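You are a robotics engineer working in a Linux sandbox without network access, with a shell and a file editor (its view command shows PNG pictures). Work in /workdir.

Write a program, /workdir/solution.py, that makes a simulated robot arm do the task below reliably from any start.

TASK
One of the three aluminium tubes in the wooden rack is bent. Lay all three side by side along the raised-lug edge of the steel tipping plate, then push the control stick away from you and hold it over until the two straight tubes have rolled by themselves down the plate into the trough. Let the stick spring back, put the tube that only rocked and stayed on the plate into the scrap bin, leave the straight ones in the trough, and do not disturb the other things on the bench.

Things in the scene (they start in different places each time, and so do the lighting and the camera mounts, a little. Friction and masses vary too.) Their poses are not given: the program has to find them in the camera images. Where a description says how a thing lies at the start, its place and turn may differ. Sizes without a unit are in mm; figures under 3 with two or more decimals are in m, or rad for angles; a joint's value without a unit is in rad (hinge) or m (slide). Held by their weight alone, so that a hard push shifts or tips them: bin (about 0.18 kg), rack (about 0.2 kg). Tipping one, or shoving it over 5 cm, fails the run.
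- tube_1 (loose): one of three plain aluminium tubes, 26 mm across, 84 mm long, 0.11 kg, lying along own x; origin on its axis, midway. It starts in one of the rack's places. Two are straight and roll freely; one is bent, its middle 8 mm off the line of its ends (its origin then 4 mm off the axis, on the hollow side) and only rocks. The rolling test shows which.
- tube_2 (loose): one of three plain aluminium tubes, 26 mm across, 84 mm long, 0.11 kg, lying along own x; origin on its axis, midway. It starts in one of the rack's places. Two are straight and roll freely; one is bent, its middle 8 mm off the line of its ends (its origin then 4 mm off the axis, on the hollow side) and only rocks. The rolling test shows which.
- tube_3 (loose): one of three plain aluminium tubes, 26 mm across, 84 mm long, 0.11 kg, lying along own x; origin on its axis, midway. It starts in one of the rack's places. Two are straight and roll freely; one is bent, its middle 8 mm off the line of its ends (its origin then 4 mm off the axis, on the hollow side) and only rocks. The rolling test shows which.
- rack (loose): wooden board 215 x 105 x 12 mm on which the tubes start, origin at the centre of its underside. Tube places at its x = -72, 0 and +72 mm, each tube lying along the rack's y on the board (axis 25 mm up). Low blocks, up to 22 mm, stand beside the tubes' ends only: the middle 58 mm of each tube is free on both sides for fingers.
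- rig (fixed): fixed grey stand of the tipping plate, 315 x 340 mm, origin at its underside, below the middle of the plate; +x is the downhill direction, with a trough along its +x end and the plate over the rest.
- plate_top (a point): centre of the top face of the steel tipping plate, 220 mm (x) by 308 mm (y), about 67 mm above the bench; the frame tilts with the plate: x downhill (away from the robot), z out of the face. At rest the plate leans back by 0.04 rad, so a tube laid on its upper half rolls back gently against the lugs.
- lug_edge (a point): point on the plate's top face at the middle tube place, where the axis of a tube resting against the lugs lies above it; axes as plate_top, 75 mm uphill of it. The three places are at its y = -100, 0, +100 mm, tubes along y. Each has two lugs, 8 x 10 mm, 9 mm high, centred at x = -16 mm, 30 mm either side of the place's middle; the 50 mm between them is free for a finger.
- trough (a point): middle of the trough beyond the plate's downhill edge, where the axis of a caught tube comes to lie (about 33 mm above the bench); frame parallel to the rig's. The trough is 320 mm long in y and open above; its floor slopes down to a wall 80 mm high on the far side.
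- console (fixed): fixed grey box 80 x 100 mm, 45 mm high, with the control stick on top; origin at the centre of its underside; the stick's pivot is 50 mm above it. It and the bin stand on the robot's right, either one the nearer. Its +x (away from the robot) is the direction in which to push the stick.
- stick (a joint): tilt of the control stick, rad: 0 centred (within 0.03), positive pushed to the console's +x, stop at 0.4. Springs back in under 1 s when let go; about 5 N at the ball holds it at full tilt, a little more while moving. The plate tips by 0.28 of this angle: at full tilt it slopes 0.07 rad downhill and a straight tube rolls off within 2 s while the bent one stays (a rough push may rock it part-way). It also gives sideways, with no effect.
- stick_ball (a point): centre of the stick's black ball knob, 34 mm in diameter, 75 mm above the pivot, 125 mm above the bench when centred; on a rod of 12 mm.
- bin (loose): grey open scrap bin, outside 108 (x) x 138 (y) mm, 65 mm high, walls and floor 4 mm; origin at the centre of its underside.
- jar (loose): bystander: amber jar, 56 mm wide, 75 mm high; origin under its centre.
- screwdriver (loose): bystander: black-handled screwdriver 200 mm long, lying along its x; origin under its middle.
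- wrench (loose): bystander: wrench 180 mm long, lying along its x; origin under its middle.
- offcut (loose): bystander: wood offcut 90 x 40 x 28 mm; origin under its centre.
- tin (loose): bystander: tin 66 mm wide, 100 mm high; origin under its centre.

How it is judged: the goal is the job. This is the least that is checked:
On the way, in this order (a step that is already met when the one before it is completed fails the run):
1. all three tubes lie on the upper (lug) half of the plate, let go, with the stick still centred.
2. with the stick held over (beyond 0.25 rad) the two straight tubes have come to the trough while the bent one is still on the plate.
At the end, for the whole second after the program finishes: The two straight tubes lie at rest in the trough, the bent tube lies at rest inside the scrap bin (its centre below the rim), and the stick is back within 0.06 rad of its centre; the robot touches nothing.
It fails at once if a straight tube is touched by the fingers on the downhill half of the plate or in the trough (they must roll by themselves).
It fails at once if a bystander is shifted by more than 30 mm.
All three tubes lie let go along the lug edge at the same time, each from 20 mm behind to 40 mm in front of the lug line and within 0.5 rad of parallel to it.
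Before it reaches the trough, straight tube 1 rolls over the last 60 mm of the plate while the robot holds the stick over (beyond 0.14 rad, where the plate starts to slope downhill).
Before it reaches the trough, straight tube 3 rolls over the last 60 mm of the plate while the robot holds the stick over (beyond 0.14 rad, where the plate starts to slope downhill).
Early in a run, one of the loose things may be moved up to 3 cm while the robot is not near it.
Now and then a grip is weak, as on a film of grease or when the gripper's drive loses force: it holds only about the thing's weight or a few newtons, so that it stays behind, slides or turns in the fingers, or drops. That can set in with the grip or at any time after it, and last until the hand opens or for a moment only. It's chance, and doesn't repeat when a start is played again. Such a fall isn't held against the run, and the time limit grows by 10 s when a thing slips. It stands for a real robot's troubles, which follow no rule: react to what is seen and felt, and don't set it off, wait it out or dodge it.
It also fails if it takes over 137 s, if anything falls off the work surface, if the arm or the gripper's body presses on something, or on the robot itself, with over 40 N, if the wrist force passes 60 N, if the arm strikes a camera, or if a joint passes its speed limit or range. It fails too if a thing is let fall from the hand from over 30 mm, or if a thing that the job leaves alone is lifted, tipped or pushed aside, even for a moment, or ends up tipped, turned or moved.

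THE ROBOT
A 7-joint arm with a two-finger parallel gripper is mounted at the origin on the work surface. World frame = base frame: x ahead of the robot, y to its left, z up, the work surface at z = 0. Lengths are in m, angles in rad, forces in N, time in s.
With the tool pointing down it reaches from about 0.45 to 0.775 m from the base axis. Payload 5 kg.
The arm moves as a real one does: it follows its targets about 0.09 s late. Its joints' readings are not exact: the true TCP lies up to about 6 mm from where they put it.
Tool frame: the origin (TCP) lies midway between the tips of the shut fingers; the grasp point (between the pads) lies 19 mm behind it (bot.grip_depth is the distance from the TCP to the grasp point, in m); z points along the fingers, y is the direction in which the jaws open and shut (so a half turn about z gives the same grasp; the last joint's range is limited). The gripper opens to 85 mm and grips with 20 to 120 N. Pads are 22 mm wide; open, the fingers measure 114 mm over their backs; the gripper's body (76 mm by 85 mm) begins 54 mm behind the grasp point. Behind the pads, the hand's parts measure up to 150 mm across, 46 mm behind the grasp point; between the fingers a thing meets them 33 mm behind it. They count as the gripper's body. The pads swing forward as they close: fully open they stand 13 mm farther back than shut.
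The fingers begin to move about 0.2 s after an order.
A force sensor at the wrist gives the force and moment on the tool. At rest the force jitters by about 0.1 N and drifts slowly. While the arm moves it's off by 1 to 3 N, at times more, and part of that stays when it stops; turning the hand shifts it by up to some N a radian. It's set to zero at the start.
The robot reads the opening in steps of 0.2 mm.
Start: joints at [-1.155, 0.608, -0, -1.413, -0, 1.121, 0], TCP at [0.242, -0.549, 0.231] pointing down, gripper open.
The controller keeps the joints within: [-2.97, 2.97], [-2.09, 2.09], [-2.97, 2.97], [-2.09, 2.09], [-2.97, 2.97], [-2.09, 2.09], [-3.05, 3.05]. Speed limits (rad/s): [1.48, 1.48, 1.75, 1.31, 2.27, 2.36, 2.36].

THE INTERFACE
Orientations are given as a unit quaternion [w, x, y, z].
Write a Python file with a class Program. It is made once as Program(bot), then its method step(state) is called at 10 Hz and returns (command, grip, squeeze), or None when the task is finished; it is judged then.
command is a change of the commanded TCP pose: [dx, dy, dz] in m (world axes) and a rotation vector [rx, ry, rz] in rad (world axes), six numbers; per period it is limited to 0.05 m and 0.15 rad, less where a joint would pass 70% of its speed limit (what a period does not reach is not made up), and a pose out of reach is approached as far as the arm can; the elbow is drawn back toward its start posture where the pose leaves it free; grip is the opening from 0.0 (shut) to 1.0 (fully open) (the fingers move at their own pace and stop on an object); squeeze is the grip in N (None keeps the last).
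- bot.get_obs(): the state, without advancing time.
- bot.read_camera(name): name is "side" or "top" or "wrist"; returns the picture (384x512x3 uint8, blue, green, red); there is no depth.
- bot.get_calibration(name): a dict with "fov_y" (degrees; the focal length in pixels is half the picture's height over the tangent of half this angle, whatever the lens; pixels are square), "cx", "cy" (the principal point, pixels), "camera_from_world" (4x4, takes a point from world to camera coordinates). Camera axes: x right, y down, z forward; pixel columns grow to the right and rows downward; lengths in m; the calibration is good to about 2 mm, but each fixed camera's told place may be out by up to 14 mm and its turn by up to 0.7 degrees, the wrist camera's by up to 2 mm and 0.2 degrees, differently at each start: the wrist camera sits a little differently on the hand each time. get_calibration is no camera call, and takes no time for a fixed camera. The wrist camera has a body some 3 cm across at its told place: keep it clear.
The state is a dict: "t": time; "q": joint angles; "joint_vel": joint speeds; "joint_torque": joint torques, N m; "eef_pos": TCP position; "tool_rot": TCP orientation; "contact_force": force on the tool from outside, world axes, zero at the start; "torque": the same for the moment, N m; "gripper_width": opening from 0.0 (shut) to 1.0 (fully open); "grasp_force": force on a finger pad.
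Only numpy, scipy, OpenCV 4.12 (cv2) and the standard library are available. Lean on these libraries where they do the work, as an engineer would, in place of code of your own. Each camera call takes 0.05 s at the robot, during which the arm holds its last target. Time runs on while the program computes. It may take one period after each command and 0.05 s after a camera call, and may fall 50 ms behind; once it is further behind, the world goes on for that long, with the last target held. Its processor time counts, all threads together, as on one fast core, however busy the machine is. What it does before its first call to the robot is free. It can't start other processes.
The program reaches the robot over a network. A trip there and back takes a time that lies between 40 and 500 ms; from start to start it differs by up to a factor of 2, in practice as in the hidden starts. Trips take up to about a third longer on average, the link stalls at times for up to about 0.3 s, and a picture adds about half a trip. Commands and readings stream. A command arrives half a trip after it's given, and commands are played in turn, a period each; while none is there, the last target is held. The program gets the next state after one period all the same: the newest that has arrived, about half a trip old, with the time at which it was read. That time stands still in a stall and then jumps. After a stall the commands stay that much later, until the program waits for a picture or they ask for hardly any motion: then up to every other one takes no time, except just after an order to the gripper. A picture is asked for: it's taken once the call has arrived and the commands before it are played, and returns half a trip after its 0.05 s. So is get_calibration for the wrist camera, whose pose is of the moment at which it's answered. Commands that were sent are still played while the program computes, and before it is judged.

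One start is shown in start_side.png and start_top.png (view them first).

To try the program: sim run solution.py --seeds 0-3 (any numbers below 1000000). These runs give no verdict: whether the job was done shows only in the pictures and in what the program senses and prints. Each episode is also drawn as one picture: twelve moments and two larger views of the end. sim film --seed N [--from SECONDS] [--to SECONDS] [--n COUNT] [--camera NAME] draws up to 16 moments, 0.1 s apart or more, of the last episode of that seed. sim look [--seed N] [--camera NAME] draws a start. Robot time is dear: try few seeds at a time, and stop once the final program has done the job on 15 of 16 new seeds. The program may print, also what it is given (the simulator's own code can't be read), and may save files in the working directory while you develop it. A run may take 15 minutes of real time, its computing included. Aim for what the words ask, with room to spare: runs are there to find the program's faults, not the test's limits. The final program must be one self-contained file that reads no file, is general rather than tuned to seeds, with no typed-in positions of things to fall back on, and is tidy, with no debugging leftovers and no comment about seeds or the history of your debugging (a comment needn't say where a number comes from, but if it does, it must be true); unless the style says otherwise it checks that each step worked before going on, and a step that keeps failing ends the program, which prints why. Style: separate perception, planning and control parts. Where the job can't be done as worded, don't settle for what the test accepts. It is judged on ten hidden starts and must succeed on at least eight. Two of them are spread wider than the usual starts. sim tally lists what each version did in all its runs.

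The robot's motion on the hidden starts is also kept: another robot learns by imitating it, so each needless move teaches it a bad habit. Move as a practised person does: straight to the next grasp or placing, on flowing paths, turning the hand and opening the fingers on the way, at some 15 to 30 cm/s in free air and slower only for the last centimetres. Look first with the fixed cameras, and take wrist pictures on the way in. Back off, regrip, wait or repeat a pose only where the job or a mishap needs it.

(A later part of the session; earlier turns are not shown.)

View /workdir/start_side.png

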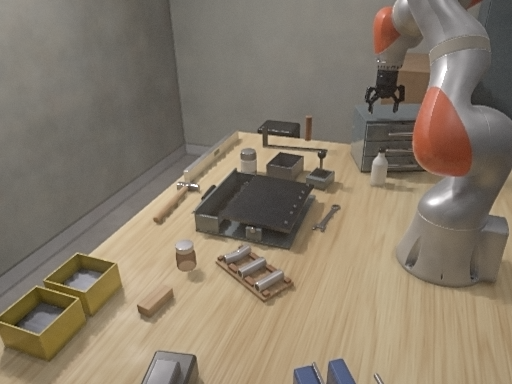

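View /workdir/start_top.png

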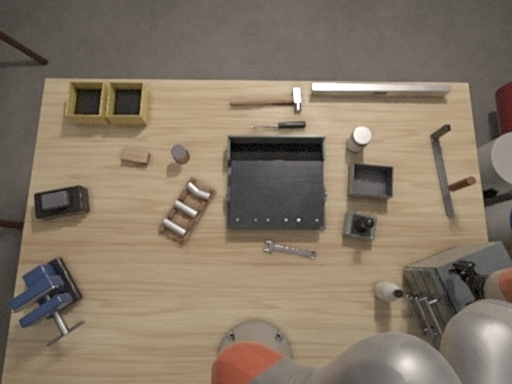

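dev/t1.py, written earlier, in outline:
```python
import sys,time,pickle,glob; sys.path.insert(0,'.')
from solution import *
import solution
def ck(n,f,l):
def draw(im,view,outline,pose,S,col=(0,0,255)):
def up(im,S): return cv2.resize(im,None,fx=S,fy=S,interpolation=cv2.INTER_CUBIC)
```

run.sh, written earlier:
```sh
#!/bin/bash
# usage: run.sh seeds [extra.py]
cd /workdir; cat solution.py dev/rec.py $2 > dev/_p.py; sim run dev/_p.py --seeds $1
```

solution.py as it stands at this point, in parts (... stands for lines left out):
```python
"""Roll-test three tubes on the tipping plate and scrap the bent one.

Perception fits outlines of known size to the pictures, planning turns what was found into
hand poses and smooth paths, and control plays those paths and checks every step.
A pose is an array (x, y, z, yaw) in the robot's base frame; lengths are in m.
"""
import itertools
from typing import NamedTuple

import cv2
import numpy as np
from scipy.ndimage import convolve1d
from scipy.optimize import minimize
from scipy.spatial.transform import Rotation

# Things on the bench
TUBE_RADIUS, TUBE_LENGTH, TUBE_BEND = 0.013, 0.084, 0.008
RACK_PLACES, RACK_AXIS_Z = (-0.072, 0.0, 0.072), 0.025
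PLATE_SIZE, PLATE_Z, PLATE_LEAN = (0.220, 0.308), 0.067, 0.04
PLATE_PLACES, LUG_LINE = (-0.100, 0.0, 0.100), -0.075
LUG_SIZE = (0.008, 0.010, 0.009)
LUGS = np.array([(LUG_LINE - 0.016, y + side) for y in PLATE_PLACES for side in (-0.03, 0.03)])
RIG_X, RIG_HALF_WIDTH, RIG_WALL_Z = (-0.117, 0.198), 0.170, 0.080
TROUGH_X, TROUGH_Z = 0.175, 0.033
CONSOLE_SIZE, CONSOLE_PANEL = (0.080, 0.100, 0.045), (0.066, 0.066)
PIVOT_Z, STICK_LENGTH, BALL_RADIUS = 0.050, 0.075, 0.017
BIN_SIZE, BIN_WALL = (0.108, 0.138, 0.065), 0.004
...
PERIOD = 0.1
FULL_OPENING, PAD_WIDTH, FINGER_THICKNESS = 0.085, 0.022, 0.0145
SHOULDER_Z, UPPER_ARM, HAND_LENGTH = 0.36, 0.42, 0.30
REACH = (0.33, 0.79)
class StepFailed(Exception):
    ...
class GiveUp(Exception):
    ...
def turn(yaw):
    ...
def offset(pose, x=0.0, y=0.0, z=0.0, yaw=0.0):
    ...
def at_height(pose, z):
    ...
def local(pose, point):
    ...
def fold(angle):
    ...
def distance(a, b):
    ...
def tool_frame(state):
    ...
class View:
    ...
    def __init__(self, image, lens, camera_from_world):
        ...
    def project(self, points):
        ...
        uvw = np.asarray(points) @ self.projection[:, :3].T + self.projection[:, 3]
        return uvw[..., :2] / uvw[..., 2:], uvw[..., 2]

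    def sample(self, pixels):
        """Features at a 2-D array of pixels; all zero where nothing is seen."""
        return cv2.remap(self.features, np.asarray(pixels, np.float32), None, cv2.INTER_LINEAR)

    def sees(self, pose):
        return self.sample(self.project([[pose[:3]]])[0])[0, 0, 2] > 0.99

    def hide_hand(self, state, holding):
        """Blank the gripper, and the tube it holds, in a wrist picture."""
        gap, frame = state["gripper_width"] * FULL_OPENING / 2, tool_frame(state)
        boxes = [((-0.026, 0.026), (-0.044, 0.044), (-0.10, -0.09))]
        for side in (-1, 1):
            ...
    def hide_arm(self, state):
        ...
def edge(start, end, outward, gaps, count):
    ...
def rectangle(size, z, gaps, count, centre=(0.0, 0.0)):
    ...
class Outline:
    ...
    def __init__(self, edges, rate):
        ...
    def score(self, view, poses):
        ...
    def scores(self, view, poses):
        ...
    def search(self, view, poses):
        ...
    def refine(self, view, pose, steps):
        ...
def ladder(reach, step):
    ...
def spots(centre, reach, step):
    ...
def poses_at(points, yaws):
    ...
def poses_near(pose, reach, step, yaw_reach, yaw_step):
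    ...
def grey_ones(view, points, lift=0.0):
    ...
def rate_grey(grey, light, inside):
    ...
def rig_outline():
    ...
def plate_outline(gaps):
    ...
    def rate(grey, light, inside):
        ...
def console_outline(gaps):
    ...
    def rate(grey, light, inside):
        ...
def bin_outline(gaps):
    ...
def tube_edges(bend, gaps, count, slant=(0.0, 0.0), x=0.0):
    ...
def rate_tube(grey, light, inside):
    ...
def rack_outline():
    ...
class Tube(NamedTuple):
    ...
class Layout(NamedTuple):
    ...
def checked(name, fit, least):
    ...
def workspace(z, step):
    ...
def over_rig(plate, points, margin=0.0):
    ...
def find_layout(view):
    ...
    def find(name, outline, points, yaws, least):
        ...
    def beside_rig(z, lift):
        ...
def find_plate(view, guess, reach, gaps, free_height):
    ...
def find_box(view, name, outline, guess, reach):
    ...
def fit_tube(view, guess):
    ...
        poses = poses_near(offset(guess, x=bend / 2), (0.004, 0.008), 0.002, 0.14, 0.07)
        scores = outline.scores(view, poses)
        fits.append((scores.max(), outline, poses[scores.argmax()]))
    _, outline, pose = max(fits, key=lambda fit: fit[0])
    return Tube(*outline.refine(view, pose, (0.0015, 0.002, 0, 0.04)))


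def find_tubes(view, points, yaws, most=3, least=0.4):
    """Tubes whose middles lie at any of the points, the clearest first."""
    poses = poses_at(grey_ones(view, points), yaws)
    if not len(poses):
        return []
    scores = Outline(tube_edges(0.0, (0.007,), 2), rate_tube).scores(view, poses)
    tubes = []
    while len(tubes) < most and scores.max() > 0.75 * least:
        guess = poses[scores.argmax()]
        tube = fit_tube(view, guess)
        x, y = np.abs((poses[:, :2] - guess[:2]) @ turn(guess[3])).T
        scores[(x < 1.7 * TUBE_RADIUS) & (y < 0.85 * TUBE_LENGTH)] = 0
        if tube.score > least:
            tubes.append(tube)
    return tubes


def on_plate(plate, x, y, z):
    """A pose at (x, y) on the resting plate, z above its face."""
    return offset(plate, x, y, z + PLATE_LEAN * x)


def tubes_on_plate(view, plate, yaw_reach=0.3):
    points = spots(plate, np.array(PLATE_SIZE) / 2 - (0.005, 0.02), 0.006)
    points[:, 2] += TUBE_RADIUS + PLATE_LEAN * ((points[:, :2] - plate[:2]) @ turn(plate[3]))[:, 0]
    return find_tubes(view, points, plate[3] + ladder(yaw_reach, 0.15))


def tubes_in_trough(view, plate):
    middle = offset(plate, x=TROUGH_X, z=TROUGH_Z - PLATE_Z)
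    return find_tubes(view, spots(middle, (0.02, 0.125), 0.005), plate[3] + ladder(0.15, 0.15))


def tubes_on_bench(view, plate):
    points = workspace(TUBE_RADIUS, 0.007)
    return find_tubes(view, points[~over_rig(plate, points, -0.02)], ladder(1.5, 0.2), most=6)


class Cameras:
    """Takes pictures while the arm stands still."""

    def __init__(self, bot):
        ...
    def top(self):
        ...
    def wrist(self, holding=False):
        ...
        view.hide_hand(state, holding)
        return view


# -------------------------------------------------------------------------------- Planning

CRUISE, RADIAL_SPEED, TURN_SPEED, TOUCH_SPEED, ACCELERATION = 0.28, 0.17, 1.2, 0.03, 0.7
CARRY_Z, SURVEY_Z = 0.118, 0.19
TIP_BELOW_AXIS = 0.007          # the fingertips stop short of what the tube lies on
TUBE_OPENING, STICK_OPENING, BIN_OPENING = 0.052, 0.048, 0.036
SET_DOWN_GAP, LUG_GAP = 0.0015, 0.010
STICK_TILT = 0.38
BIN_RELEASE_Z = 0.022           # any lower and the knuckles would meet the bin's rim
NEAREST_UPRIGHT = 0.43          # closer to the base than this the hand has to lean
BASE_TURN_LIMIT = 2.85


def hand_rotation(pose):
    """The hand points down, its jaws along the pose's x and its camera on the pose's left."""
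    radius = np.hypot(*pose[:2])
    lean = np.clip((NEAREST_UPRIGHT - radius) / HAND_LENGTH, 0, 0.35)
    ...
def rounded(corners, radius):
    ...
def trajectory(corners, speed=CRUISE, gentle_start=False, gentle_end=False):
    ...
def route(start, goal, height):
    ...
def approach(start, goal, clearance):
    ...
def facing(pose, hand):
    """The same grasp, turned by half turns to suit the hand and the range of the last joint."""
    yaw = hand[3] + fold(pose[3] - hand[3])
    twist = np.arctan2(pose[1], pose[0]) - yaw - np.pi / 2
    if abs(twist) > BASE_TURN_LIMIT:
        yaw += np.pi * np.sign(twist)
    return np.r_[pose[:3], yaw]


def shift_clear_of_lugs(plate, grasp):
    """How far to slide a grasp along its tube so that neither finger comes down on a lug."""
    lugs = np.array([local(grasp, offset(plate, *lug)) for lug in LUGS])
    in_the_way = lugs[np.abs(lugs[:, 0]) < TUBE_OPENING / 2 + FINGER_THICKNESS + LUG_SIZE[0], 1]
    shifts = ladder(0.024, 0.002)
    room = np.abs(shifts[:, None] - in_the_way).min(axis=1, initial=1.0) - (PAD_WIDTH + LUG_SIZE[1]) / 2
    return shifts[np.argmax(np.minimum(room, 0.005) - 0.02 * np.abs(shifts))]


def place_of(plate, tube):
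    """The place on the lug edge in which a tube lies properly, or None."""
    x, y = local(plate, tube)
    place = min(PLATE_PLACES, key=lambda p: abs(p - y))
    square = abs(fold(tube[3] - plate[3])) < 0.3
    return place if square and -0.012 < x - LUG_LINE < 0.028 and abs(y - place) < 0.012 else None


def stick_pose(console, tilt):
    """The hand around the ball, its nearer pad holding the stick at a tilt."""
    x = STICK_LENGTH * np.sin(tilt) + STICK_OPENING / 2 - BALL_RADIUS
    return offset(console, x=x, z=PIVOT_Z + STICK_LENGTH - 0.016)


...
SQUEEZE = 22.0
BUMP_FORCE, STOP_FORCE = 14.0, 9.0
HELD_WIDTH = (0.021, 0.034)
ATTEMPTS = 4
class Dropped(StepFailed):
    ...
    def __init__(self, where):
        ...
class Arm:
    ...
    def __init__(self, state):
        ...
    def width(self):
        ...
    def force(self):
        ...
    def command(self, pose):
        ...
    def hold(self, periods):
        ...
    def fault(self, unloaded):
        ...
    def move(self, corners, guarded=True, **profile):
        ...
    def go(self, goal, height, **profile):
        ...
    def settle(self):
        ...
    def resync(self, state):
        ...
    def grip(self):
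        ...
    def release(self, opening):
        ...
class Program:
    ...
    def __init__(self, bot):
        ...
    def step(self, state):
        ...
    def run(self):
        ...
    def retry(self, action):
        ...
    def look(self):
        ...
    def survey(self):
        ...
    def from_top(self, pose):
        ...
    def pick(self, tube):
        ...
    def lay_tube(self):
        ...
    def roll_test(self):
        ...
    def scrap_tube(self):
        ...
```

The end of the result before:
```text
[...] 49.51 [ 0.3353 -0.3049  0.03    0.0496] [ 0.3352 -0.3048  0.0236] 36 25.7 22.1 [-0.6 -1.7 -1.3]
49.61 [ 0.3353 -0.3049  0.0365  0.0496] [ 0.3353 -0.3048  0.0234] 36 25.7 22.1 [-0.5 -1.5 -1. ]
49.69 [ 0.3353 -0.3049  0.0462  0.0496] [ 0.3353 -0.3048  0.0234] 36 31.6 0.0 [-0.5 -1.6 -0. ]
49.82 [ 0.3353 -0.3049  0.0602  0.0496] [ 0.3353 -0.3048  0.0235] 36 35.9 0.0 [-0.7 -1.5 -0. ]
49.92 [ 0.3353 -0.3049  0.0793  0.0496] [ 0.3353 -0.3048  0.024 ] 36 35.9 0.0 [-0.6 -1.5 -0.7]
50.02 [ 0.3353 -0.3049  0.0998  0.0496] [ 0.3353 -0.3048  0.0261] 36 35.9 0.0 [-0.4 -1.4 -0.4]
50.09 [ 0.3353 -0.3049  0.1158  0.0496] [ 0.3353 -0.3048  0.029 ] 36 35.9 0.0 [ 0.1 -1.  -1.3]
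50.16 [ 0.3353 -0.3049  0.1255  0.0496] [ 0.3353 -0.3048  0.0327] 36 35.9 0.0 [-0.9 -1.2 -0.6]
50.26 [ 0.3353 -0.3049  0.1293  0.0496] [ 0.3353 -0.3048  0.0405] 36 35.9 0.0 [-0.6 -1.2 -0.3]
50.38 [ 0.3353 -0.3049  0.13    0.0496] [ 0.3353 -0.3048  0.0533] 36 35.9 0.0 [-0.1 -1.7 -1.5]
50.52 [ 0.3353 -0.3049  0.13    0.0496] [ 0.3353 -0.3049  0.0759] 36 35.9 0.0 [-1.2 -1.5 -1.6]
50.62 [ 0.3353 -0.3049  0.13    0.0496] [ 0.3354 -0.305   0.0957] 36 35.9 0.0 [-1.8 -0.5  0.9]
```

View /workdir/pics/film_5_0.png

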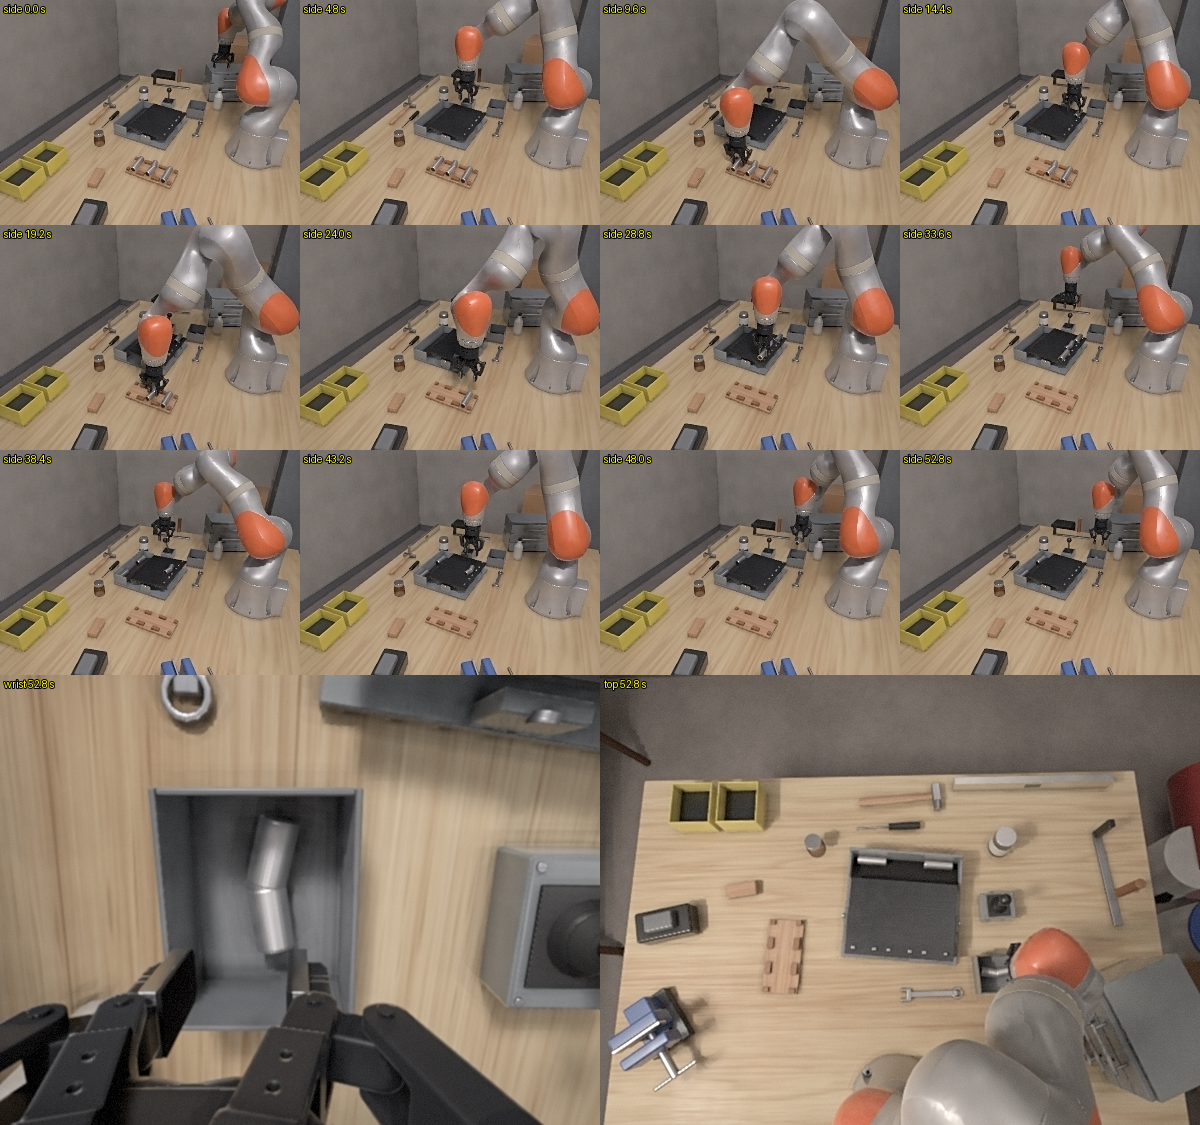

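```bash
cd /workdir; cat > dev/t2.py <<'E'
from t1 import *
d=pickle.load(open(sorted(glob.glob('dev/runs/*.pkl'))[0],'rb'))
p=d['pics'][5]
pics,log=pickle.load(open('dev/survey0.pkl','rb'))
n,c,im,cal,st,o2=pics[2]
out=[]
for im,T in ((p['im'],d['wft']@np.linalg.inv(tool_frame(p['st']))),(im,np.array(cal['camera_from_world']))):
    v=View(im,cal,T);c=find_box(v,'c',console_outline,d['console'],.01);print(c)
    o=up(np.clip(im*1.6,0,255).astype(np.uint8),5)
    b=c[:3]+(0,0,.125);u,z=v.project(b);r=v.focal*.017/z
    cv2.circle(o,tuple(np.rint((u+.5)*5).astype(int).tolist()),int(r*5),(0,255,0));draw(o,v,console_outline((.001,)),c,5)
    out.append(o[550:1350,750:1550])
mont(out,2,'dev/a.png')
E
python3 dev/t2.py
```

View /workdir/dev/a.png

```text
c 0.58 | [ 0.5303 -0.3117  0.0015  0.0411]
c 0.63 | [ 0.5301 -0.3118  0.0015  0.0369]
```

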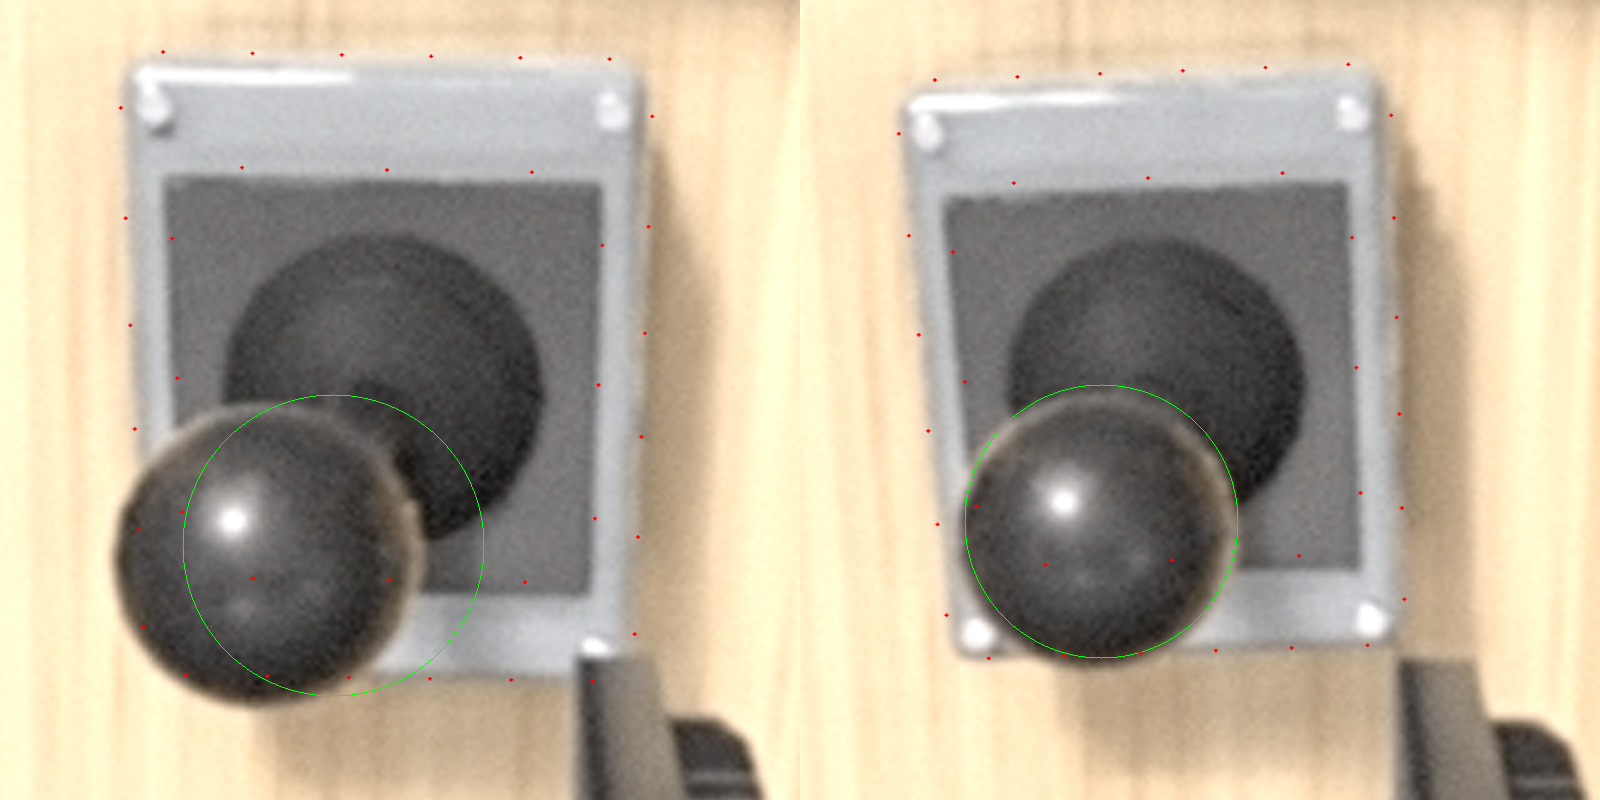

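```bash
cd /workdir; python3 - <<'E'
s=open('solution.py').read()
s=s[:s.index("def stick_pose(")]
s=s.replace("TUBE_OPENING, STICK_OPENING, BIN_OPENING = 0.052, 0.048, 0.036","OPENING, BIN_OPENING = 0.052, 0.036").replace("TUBE_OPENING","OPENING")
s=s.replace("CARRY_Z, SURVEY_Z = 0.118, 0.19","CARRY_Z, OVER_STICK_Z, SURVEY_Z, SEARCH_Z = 0.118, 0.17, 0.19, 0.24")
s=s.replace("STICK_TILT = 0.38","STICK_TILT = 0.38\nLOADED_TILT = -0.1              # the weight of three tubes on the plate draws the stick back")
s=s.replace("RACK_PLACES, RACK_AXIS_Z = (-0.072, 0.0, 0.072), 0.025","RACK_SIZE, RACK_PLACES, RACK_AXIS_Z = (0.215, 0.105), (-0.072, 0.0, 0.072), 0.025")
s=s.replace("BASE_TURN_LIMIT","TWIST_LIMIT")
s=s.replace("most=3, least=0.4","most=3, least=0.5")
s=s.replace("import itertools\n","import itertools\nfrom collections import Counter\n")
s=s.replace('''def tubes_on_bench(view, plate):
    points = workspace(TUBE_RADIUS, 0.007)
''','''def tubes_in_bin(view, scrap_bin):
    middle = offset(scrap_bin, z=BIN_WALL + TUBE_RADIUS)
    return find_tubes(view, spots(middle, (0.036, 0.05), 0.006), ladder(1.5, 0.2), most=1, least=0.4)


def tubes_on_bench(view, plate):
    points = workspace(plate[2] - PLATE_Z + TUBE_RADIUS, 0.007)
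''')
s=s.replace('''def tubes_on_plate(view, plate, yaw_reach=0.3):
    points = spots(plate, np.array(PLATE_SIZE) / 2 - (0.005, 0.02), 0.006)''','''def tubes_on_plate(view, plate, yaw_reach=1.5):
    points = spots(plate, np.array(PLATE_SIZE) / 2 - 0.01, 0.007)''').replace("plate[3] + ladder(yaw_reach, 0.15))","plate[3] + ladder(yaw_reach, 0.2))")
s+='''def within(pose, size, point, margin=0.0):
    return np.all(np.abs(local(pose, point)) < np.array(size[:2]) / 2 + margin)


def resting(tube, plate, rack):
    """The tube's pose with the height that its support gives it."""
    if within(plate, PLATE_SIZE, tube):
        return at_height(tube, on_plate(plate, *local(plate, tube), TUBE_RADIUS)[2])
    if within(rack, RACK_SIZE, tube):
        return at_height(tube, rack[2])
    return at_height(tube, rack[2] - RACK_AXIS_Z + TUBE_RADIUS)


def merged(believed, found):
    """The tubes found, filled up with those believed in that they explain least."""
    found = found[:len(believed)]
    unexplained = sorted(believed, key=lambda old: -min(distance(old, new) for new in found))
    return found + unexplained[:len(believed) - len(found)]


def around_ball(console, tilt):
    """The open hand, centred on the ball of the tilted stick."""
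    return offset(console, x=STICK_LENGTH * np.sin(tilt), z=PIVOT_Z + STICK_LENGTH - 0.016)


def pushing_ball(console, tilt):
    """The open hand with its nearer pad holding the stick at a tilt."""
    return offset(around_ball(console, tilt), x=OPENING / 2 - BALL_RADIUS)


# --------------------------------------------------------------------------------- Control

SQUEEZE = 22.0
BUMP_FORCE, STICK_FORCES = 15.0, (2.0, 9.0)
HELD_WIDTH = (0.021, 0.032)
FINGER_DELAY = 2                # periods from an order until the fingers move
ATTEMPTS = 5


class Dropped(StepFailed):
    """The tube left the fingers too soon; `late` if that showed only after the order to let go."""

    def __init__(self, where, late):
        super().__init__("the tube slipped out of the fingers")
        self.where, self.late = where, late


class Arm:
    """Plays paths and works the fingers. Its actions are generators of one command per period."""

    def __init__(self, state):
        self.state = state
        self.opening = FULL_OPENING
        self.holding = False        # a tube is meant to be in the hand
        self.watching = False       # the readings, which lag, should still show that tube
        self.rotation = Rotation.from_quat(state["tool_rot"], scalar_first=True)
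        self.pose = np.r_[state["eef_pos"], self.rotation.as_euler("xyz")[2] - np.pi / 2]

    @property
    def width(self):
        return self.state["gripper_width"] * FULL_OPENING

    @property
    def force(self):
        return np.array(self.state["contact_force"])

    def command(self, pose):
        rotation = hand_rotation(pose)
        change = np.r_[pose[:3] - self.pose[:3], (rotation * self.rotation.inv()).as_rotvec()]
        self.pose, self.rotation = np.array(pose), rotation
        return change, self.opening / FULL_OPENING, SQUEEZE

    def resync(self, state):
        """At rest, take note of any motion that the controller cut short."""
        self.state = state
        if np.abs(state["joint_vel"]).max() < 0.02 and np.linalg.norm(state["eef_pos"] - self.pose[:3]) > 0.001:
            self.pose[:3] = state["eef_pos"]
            self.rotation = Rotation.from_quat(state["tool_rot"], scalar_first=True)

    def check_tube(self):
        if self.watching and self.width < HELD_WIDTH[0]:
            late, self.holding, self.watching = not self.holding, False, False
            raise Dropped(np.r_[self.state["eef_pos"], self.pose[3]], late)
        if not self.holding and self.width > HELD_WIDTH[1]:
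            self.watching = False

    def hold(self, periods):
        for _ in range(periods):
            self.check_tube()
            yield self.command(self.pose)

    def move(self, corners, shut=False, **profile):
        """Follow a path; brake if the tube is lost and back off if the hand hits something.
        With `shut` the fingers start to close as the hand arrives."""
        poses, step = trajectory(corners, **profile), np.zeros(4)
        for i, pose in enumerate(poses):
            try:
                self.check_tube()
            except Dropped:
                for share in (0.65, 0.3):
                    yield self.command(self.pose + share * step * (1, 1, step[2] > 0, 1))
                raise
            if np.linalg.norm(self.force) > BUMP_FORCE and pose[2] <= self.pose[2]:
                yield self.command(np.r_[self.state["eef_pos"], self.pose[3]] + (0, 0, 0.005, 0))
                raise StepFailed("the hand bumped into something")
            if shut and len(poses) - i <= FINGER_DELAY:
                self.opening = 0.0
            step = pose - self.pose
            yield self.command(pose)

    def go(self, goal, height, **profile):
        yield from self.move(route(self.pose, goal, height), gentle_start=self.pose[2] < height - 0.01, **profile)

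    def descend(self, goal, clearance, **options):
        yield from self.move(approach(self.pose, goal, clearance), gentle_end=True, **options)

    def feel_grip(self):
        """Wait for the closing fingers to stop; tells whether they press firmly on the tube."""
        since = np.inf
        for _ in range(30):
            yield from self.hold(1)
            if self.width < HELD_WIDTH[0]:
                break
            if self.width < HELD_WIDTH[1]:
                since = min(since, self.state["t"])
                if self.state["grasp_force"] > SQUEEZE / 2 or self.state["t"] > since + 0.35:
                    return self.state["grasp_force"] > SQUEEZE / 2
        raise StepFailed(f"the fingers closed to {self.width * 1000:.0f} mm, not on a tube")

    def grip(self):
        """Finish a grasp, taking hold once more if it feels weak."""
        if not (yield from self.feel_grip()):
            print("The grip feels weak: taking hold again.")
            self.opening = OPENING
            yield from self.hold(10)
            self.opening = 0.0
            yield from self.feel_grip()
        self.holding = self.watching = True

    def release(self, opening):
        self.opening, self.holding = opening, False
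        yield from self.hold(FINGER_DELAY + 1)


class Program:
    """The job: picks the next step from what is known, runs it, and deals with mishaps."""

    def __init__(self, bot):
        self.bot = bot
        self.cameras = Cameras(bot)
        self.arm = Arm(bot.get_obs())
        self.seen = None            # the layout as the top camera has it
        self.plate = self.rack = self.console = self.bin = None     # and as the hand finds it
        self.tubes = []             # where the tubes lie that are still to be handled or tested
        self.lost = None            # where a missing tube was last
        self.tested = False
        self.script = self.run()

    def step(self, state):
        self.arm.state = state
        return next(self.script, None)

    def next_step(self):
        if self.plate is None:
            return self.survey
        if self.lost is not None:
            return self.search
        if self.arm.holding:
            return self.scrap if self.tested else self.lay
        if self.to_fetch():
            return self.fetch
        return None if self.tested else self.roll_test

    def run(self):
        failures = Counter()
        try:
            while action := self.next_step():
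                try:
                    yield from action()
                except StepFailed as failure:
                    print(f"{self.arm.state['t']:.1f} s, {action.__name__}: {failure}")
                    failures[action.__name__] += 1
                    if failures[action.__name__] >= ATTEMPTS:
                        raise GiveUp(f"the step '{action.__name__}' keeps failing") from failure
                    if isinstance(failure, Dropped):
                        self.lost = failure.where
                        self.tubes = self.tubes[:-1] if failure.late else self.tubes
            print("Done: two tubes rolled into the trough and the bent one is in the bin.")
        except GiveUp as reason:
            print(f"Giving up: {reason}.")

    def to_fetch(self):
        return [tube for tube in self.tubes if self.tested or place_of(self.plate, tube) is None]

    def from_top(self, pose):
        """Correct a pose from the top camera by that camera's error at the plate."""
        seen = self.seen.plate
        return offset(self.plate, *local(seen, pose), pose[2] - seen[2], pose[3] - seen[3])

    def look(self):
        """A wrist picture, once the arm has caught up with its target."""
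        yield from self.arm.hold(1)
        view = self.cameras.wrist(self.arm.holding)
        self.arm.resync(self.bot.get_obs())
        self.arm.check_tube()
        return view

    def survey(self):
        """Find everything from above, then measure the plate on the way to the rack."""
        arm = self.arm
        self.seen = self.seen or find_layout(self.cameras.top())
        arm.opening = OPENING
        yield from arm.go(at_height(offset(self.seen.plate, x=LUG_LINE + 0.03), SURVEY_Z), SURVEY_Z)
        view = yield from self.look()
        self.plate = find_plate(view, self.seen.plate, 0.036, (0.001, 0.002), free_height=True)
        self.rack, self.console, self.bin = (self.from_top(pose) for pose in self.seen[1:])
        self.tubes = [offset(self.rack, x=x) for x in RACK_PLACES]

    def fetch(self):
        """Grasp the next tube: one that lies wrongly on the plate first, else the nearest."""
        arm, plate = self.arm, self.plate
        guess = min(self.to_fetch(), key=lambda t: (not within(plate, PLATE_SIZE, t), distance(t, arm.pose)))
        from_plate = within(plate, PLATE_SIZE, guess)
        height = OVER_STICK_Z if from_plate or self.tested else CARRY_Z
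        arm.opening = OPENING
        yield from arm.go(at_height(facing(guess, arm.pose), height), height)
        view = yield from self.look()

        in_rack = within(self.rack, RACK_SIZE, guess)
        points = spots(guess, (0.18 if in_rack else 0.05, 0.05), 0.006)
        found = [tube.pose for tube in find_tubes(view, points, guess[3] + ladder(0.45, 0.15), least=0.45)]
        tube = min(found, key=lambda t: distance(t, guess), default=None)
        if tube is None or distance(tube, guess) > 0.05:
            self.tubes, self.lost = [t for t in self.tubes if t is not guess], guess
            raise StepFailed("the tube is not where it was")
        if in_rack and len(found) > 1:
            self.rack = self.rack + np.r_[tube[:2] - guess[:2], 0, 0]
        if from_plate and not self.tested and local(plate, tube)[0] > -TUBE_RADIUS:
            raise GiveUp("an untested tube lies on the downhill half of the plate, where it may not be touched")
        self.tubes = merged(self.tubes, sorted(found, key=lambda t: distance(t, guess)))

        grasp = offset(facing(resting(tube, plate, self.rack), arm.pose), z=-TIP_BELOW_AXIS)
        self.grasp_shift = shift_clear_of_lugs(plate, grasp) if from_plate else 0.0
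        yield from arm.descend(offset(grasp, y=self.grasp_shift), 0.04, shut=True)
        yield from arm.grip()
        self.tubes = [t for t in self.tubes if t is not tube]

    def lay(self):
        """Set the tube down just ahead of the lugs, in the farthest free place, so that no
        tube is ever carried over another."""
        arm = self.arm
        taken = [place_of(self.plate, tube) for tube in self.tubes]
        place = max((y for y in PLATE_PLACES if y not in taken),
                    key=lambda y: distance(offset(self.plate, y=y), self.rack))
        tube = facing(on_plate(self.plate, LUG_LINE + LUG_GAP, place, TUBE_RADIUS), arm.pose)
        goal = offset(tube, y=self.grasp_shift, z=SET_DOWN_GAP - TIP_BELOW_AXIS)
        yield from arm.go(goal, CARRY_Z, gentle_end=True)
        self.tubes.append(tube)
        yield from arm.release(OPENING)

    def roll_test(self):
        """Centre the stick, check the tubes, hold the stick over while they roll, and ease it back."""
        arm = self.arm
        yield from arm.go(at_height(facing(self.console, arm.pose), OVER_STICK_Z), OVER_STICK_Z)
        console = find_box((yield from self.look()), "console", console_outline, self.console, 0.025)
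        if np.cos(arm.pose[3] - console[3]) < 0:
            yield from arm.go(at_height(console, OVER_STICK_Z), OVER_STICK_Z)
        yield from arm.descend(around_ball(console, LOADED_TILT), 0.04)
        try:
            yield from arm.move([arm.pose, pushing_ball(console, 0.0)], speed=0.04)
            self.check_laid()
            yield from arm.move([arm.pose, pushing_ball(console, STICK_TILT)], speed=0.035)
            self.tubes, self.tested = [(yield from self.watch_roll(console))], True
        except (StepFailed, GiveUp):
            yield from arm.move([arm.pose, around_ball(console, LOADED_TILT), at_height(console, SURVEY_Z)], speed=0.06)
            raise
        yield from arm.move([arm.pose, around_ball(console, 0.0)], speed=0.07)

    def check_laid(self):
        """Every place that the top camera can see must hold a tube."""
        view, plate = self.cameras.top(), self.seen.plate
        filled = [place_of(plate, tube.pose) for tube in tubes_on_plate(view, plate, 0.4)]
        for tube in self.tubes:
            y = place_of(self.plate, tube)
            if y not in filled and view.sees_tube(on_plate(plate, LUG_LINE, y, TUBE_RADIUS)):
                self.tubes, self.lost = [t for t in self.tubes if t is not tube], tube
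                raise StepFailed("a tube does not lie in its place on the lug edge")

    def watch_roll(self, console):
        """Wait until two tubes are in the trough; returns where the third one is."""
        arm, plate = self.arm, self.seen.plate
        yield from arm.hold(14)
        for _ in range(10):
            view = self.cameras.top()
            rolled, stayed = tubes_in_trough(view, plate), tubes_on_plate(view, plate)
            if len(rolled) == 3:
                raise GiveUp("all three tubes rolled into the trough")
            if len(rolled) == 2 and stayed:
                return self.from_top(stayed[0].pose)
            if len(rolled) == 2:
                gone = [self.from_top(tube.pose) for tube in rolled]
                return max(self.tubes, key=lambda t: min(abs(local(t, other)[1]) for other in gone))
            push = -arm.force[:2] @ turn(console[3])[:, 0]
            if len(stayed) > 1 and push < STICK_FORCES[1]:
                yield from arm.move([arm.pose, offset(arm.pose, x=0.001)], speed=0.01)
            yield from arm.hold(3)
        raise GiveUp(f"{len(rolled)} tubes rolled into the trough instead of two")

    def scrap(self):
        """Lower the bent tube into the bin and check that it lies there."""
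        arm = self.arm
        above = at_height(offset(facing(self.bin, arm.pose), y=-0.02), OVER_STICK_Z)
        yield from arm.go(above, OVER_STICK_Z)
        self.bin = find_box((yield from self.look()), "bin", bin_outline, self.bin, 0.045)
        goal = offset(facing(self.bin, arm.pose), y=self.grasp_shift, z=BIN_RELEASE_Z)
        yield from arm.descend(goal, BIN_SIZE[2])
        yield from arm.release(BIN_OPENING)
        yield from arm.go(at_height(arm.pose, CARRY_Z), CARRY_Z)
        if not tubes_in_bin((yield from self.look()), self.bin):
            self.lost = goal
            raise StepFailed("the tube is not to be seen in the bin")

    def search(self):
        """Find a lost tube: from above where it was last, else by the top camera with the arm aside."""
        arm = self.arm
        arm.opening = OPENING
        yield from arm.go(at_height(offset(np.r_[self.lost[:3], arm.pose[3]], y=-0.04), SEARCH_Z), SURVEY_Z)
        if not (yield from self.take_stock(from_top=False)):
            bearing = np.arctan2(self.lost[1], self.lost[0])
            aside = np.r_[turn(bearing - 0.9 * np.sign(bearing)) @ (0.5, 0), SEARCH_Z, arm.pose[3]]
            yield from arm.go(aside, SEARCH_Z)
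            if not (yield from self.take_stock(from_top=True)):
                raise StepFailed("the lost tube was not found")
        self.lost = None

    def take_stock(self, from_top):
        """Look until all tubes in play are accounted for and lie still; tells whether they are."""
        count, before = 1 if self.tested else 3, []
        for _ in range(10):
            if from_top:
                yield from self.arm.hold(1)
                view, plate, scrap_bin = self.cameras.top(), self.seen.plate, self.seen.bin
            else:
                view, plate, scrap_bin = (yield from self.look()), self.plate, self.bin
            sighted = sorted(tubes_on_plate(view, plate) + tubes_on_bench(view, plate), key=lambda t: -t.score)
            found = [self.from_top(tube.pose) if from_top else tube.pose for tube in sighted]
            if self.tested and (any(within(self.bin, BIN_SIZE, t) for t in found) or
                                not found and tubes_in_bin(view, scrap_bin)):
                return True
            hidden = [old for old in self.tubes
                      if all(distance(old, new) > 0.03 for new in found) and not view.sees_tube(old)]
            tubes = found[:count - len(hidden)] + hidden
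            if len(tubes) < count:
                return False
            if before and all(min(distance(new, old) for old in before) < 0.003 for new in tubes):
                self.tubes = [resting(tube, self.plate, self.rack) for tube in tubes]
                return True
            before = tubes
        return False
'''
s=s.replace('''    def sees(self, pose):
        return self.sample(self.project([[pose[:3]]])[0])[0, 0, 2] > 0.99
''','''    def sees_tube(self, pose):
        """Whether a tube at this pose would be in full sight."""
        corners = [offset(pose, x, y)[:3] for x in (-0.02, 0.02) for y in (-0.045, 0.0, 0.045)]
        return self.sample(self.project([corners])[0])[0, :, 2].min() > 0.99
''')
s=s.replace("        self.tested = False\n","        self.grasp_shift = 0.0      # how far from its middle the held tube is grasped\n        self.tested = False\n")
s=s.replace("BUMP_FORCE, STICK_FORCES = 15.0, (2.0, 9.0)","BUMP_FORCE, STICK_STOP_FORCE = 15.0, 9.0").replace("STICK_FORCES[1]","STICK_STOP_FORCE")
open('solution.py','w').write(s)
E
cat > dev/touch.py <<'E'

def _touch(s):
    arm=s.arm
    yield from s.survey()
    arm.opening=0
    for name,p,z in (('plate',on_plate(s.plate,-0.065,0,0),0),('rack',offset(s.rack,x=.036,z=-.013),0),):
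        if name=='rack':
            yield from arm.go(at_height(s.rack,.118),.118)
            v=yield from s.look();t=sorted([t.pose for t in find_tubes(v,spots(s.rack,(.12,.05),.006),s.rack[3]+ladder(.3,.15))],key=lambda t:t[0])
            p=offset((t[0]+t[1])/2,z=-.013)
        yield from arm.go(offset(p,z=.004),.118,gentle_end=True)
        yield from arm.hold(7);f0=arm.force[2];L=[]
        for i in range(60):
            yield arm.command(offset(arm.pose,z=-.0002));L.append((arm.state['eef_pos'][2],arm.force[2]-f0))
            if L[-1][1]>2:break
        print(name,'bench_z',round((s.plate[2]-PLATE_Z)*1e3,2),'touch-expected mm',round((L[-1][0]-p[2])*1e3,2),np.array(L[-3:]).ravel())
        yield arm.command(offset(arm.pose,z=.004))
    yield from arm.hold(1)
Program.run=_touch
E
dev/run.sh 1-4 dev/touch.py
```

```text
seed 1: ran (17.81 s, 0.17 s of it while the program computed)
  peaks (forces smoothed over 0.04 s; joint_speed as a share of its limit): {'wrist_N': 50.51, 'joint_speed': 0.42}
  printed:
    plate bench_z 1.6 touch-expected mm 0.98 [0.0673 1.3251 0.0672 1.7316 0.067  2.3039]
    rack bench_z 1.6 touch-expected mm 1.7 [0.0156 0.17   0.0154 0.0737 0.0153 7.6271]
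    dev/runs/1799220776877833047.pkl
seed 2: ran (16.22 s, 0.18 s of it while the program computed)
  peaks (forces smoothed over 0.04 s; joint_speed as a share of its limit): {'wrist_N': 41.18, 'joint_speed': 0.39}
  printed:
    plate bench_z 1.03 touch-expected mm 1.6 [0.0675 0.627  0.0672 1.8913 0.067  2.3452]
    rack bench_z 1.03 touch-expected mm 2.24 [ 0.0155 -0.3238  0.0154  0.5929  0.0153 11.9642]
    dev/runs/1799220776440387624.pkl
seed 3: stopped at 15.60 s: the force at the wrist passed 60 N (15.6 s, 0.18 s of it while the program computed)
  peaks (forces smoothed over 0.04 s; joint_speed as a share of its limit): {'wrist_N': 60.7, 'joint_speed': 0.43}
  printed:
    plate bench_z 1.85 touch-expected mm 0.63 [0.0672 0.6705 0.0671 1.397  0.0669 2.1694]
    rack bench_z 1.85 touch-expected mm 1.01 [ 0.0151  0.026   0.0151  0.026   0.0149 27.3249]
    dev/runs/1799220776766823378.pkl
seed 4: ran (15.86 s, 0.15 s of it while the program computed)
  peaks (forces smoothed over 0.04 s; joint_speed as a share of its limit): {'wrist_N': 40.68, 'joint_speed': 0.41}
  printed:
    plate bench_z 0.09 touch-expected mm 2.28 [0.0672 0.9614 0.067  1.5787 0.0668 2.4365]
    rack bench_z 0.09 touch-expected mm 3.61 [0.0159 0.0094 0.0158 0.0426 0.0157 6.4204]
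    dev/runs/1799220775597383561.pkl
seed 1 drawn, picture: /workdir/pics/film_9_1.png
seed 2 drawn, picture: /workdir/pics/film_9_2.png
seed 3 drawn, picture: /workdir/pics/film_9_3.png
seed 4 drawn, picture: /workdir/pics/film_9_4.png
4 run
```

```bash
cd /workdir; python3 - <<'E'
s=open('solution.py').read()
s=s.replace("TIP_BELOW_AXIS = 0.007 ","TIP_BELOW_AXIS = 0.005 ").replace("SET_DOWN_GAP, LUG_GAP = 0.0015","SET_DOWN_GAP, LUG_GAP = 0.001").replace("BIN_RELEASE_Z = 0.022","BIN_RELEASE_Z = 0.023")
open('solution.py','w').write(s)
E
mkdir -p dev/old; mv dev/runs/* dev/old; dev/run.sh 1-6
```

```text
seed 1: ran (51.49 s, 0.23 s of it while the program computed)
  peaks (forces smoothed over 0.04 s; joint_speed as a share of its limit): {'wrist_N': 6.76, 'joint_speed': 0.48}
  printed:
    Done: two tubes rolled into the trough and the bent one is in the bin.
    dev/runs/1799220837223827560.pkl
seed 2: ran (49.35 s, 0.24 s of it while the program computed)
  peaks (forces smoothed over 0.04 s; joint_speed as a share of its limit): {'wrist_N': 6.82, 'joint_speed': 0.49}
  printed:
    Done: two tubes rolled into the trough and the bent one is in the bin.
    dev/runs/1799220838233475492.pkl
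seed 3: ran (46.81 s, 0.29 s of it while the program computed)
  peaks (forces smoothed over 0.04 s; joint_speed as a share of its limit): {'wrist_N': 8.5, 'joint_speed': 0.46}
  printed:
    Done: two tubes rolled into the trough and the bent one is in the bin.
    dev/runs/1799220833676167162.pkl
seed 4: ran (51.53 s, 0.22 s of it while the program computed)
  peaks (forces smoothed over 0.04 s; joint_speed as a share of its limit): {'wrist_N': 6.68, 'joint_speed': 0.44}
  printed:
    Done: two tubes rolled into the trough and the bent one is in the bin.
    dev/runs/1799220837114324711.pkl
seed 5: ran (50.19 s, 0.27 s of it while the program computed)
  peaks (forces smoothed over 0.04 s; joint_speed as a share of its limit): {'wrist_N': 6.76, 'joint_speed': 0.48}
  printed:
    Done: two tubes rolled into the trough and the bent one is in the bin.
    dev/runs/1799220870620396587.pkl
seed 6: ran (50.08 s, 0.2 s of it while the program computed)
  peaks (forces smoothed over 0.04 s; joint_speed as a share of its limit): {'wrist_N': 6.94, 'joint_speed': 0.5}
  printed:
    Done: two tubes rolled into the trough and the bent one is in the bin.
    dev/runs/1799220872196567914.pkl
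seed 1 drawn, picture: /workdir/pics/film_15_1.png
seed 2 drawn, picture: /workdir/pics/film_15_2.png
seed 3 drawn, picture: /workdir/pics/film_15_3.png
seed 4 drawn, picture: /workdir/pics/film_15_4.png
seed 5 drawn, picture: /workdir/pics/film_15_5.png
seed 6 drawn, picture: /workdir/pics/film_15_6.png
6 run
```

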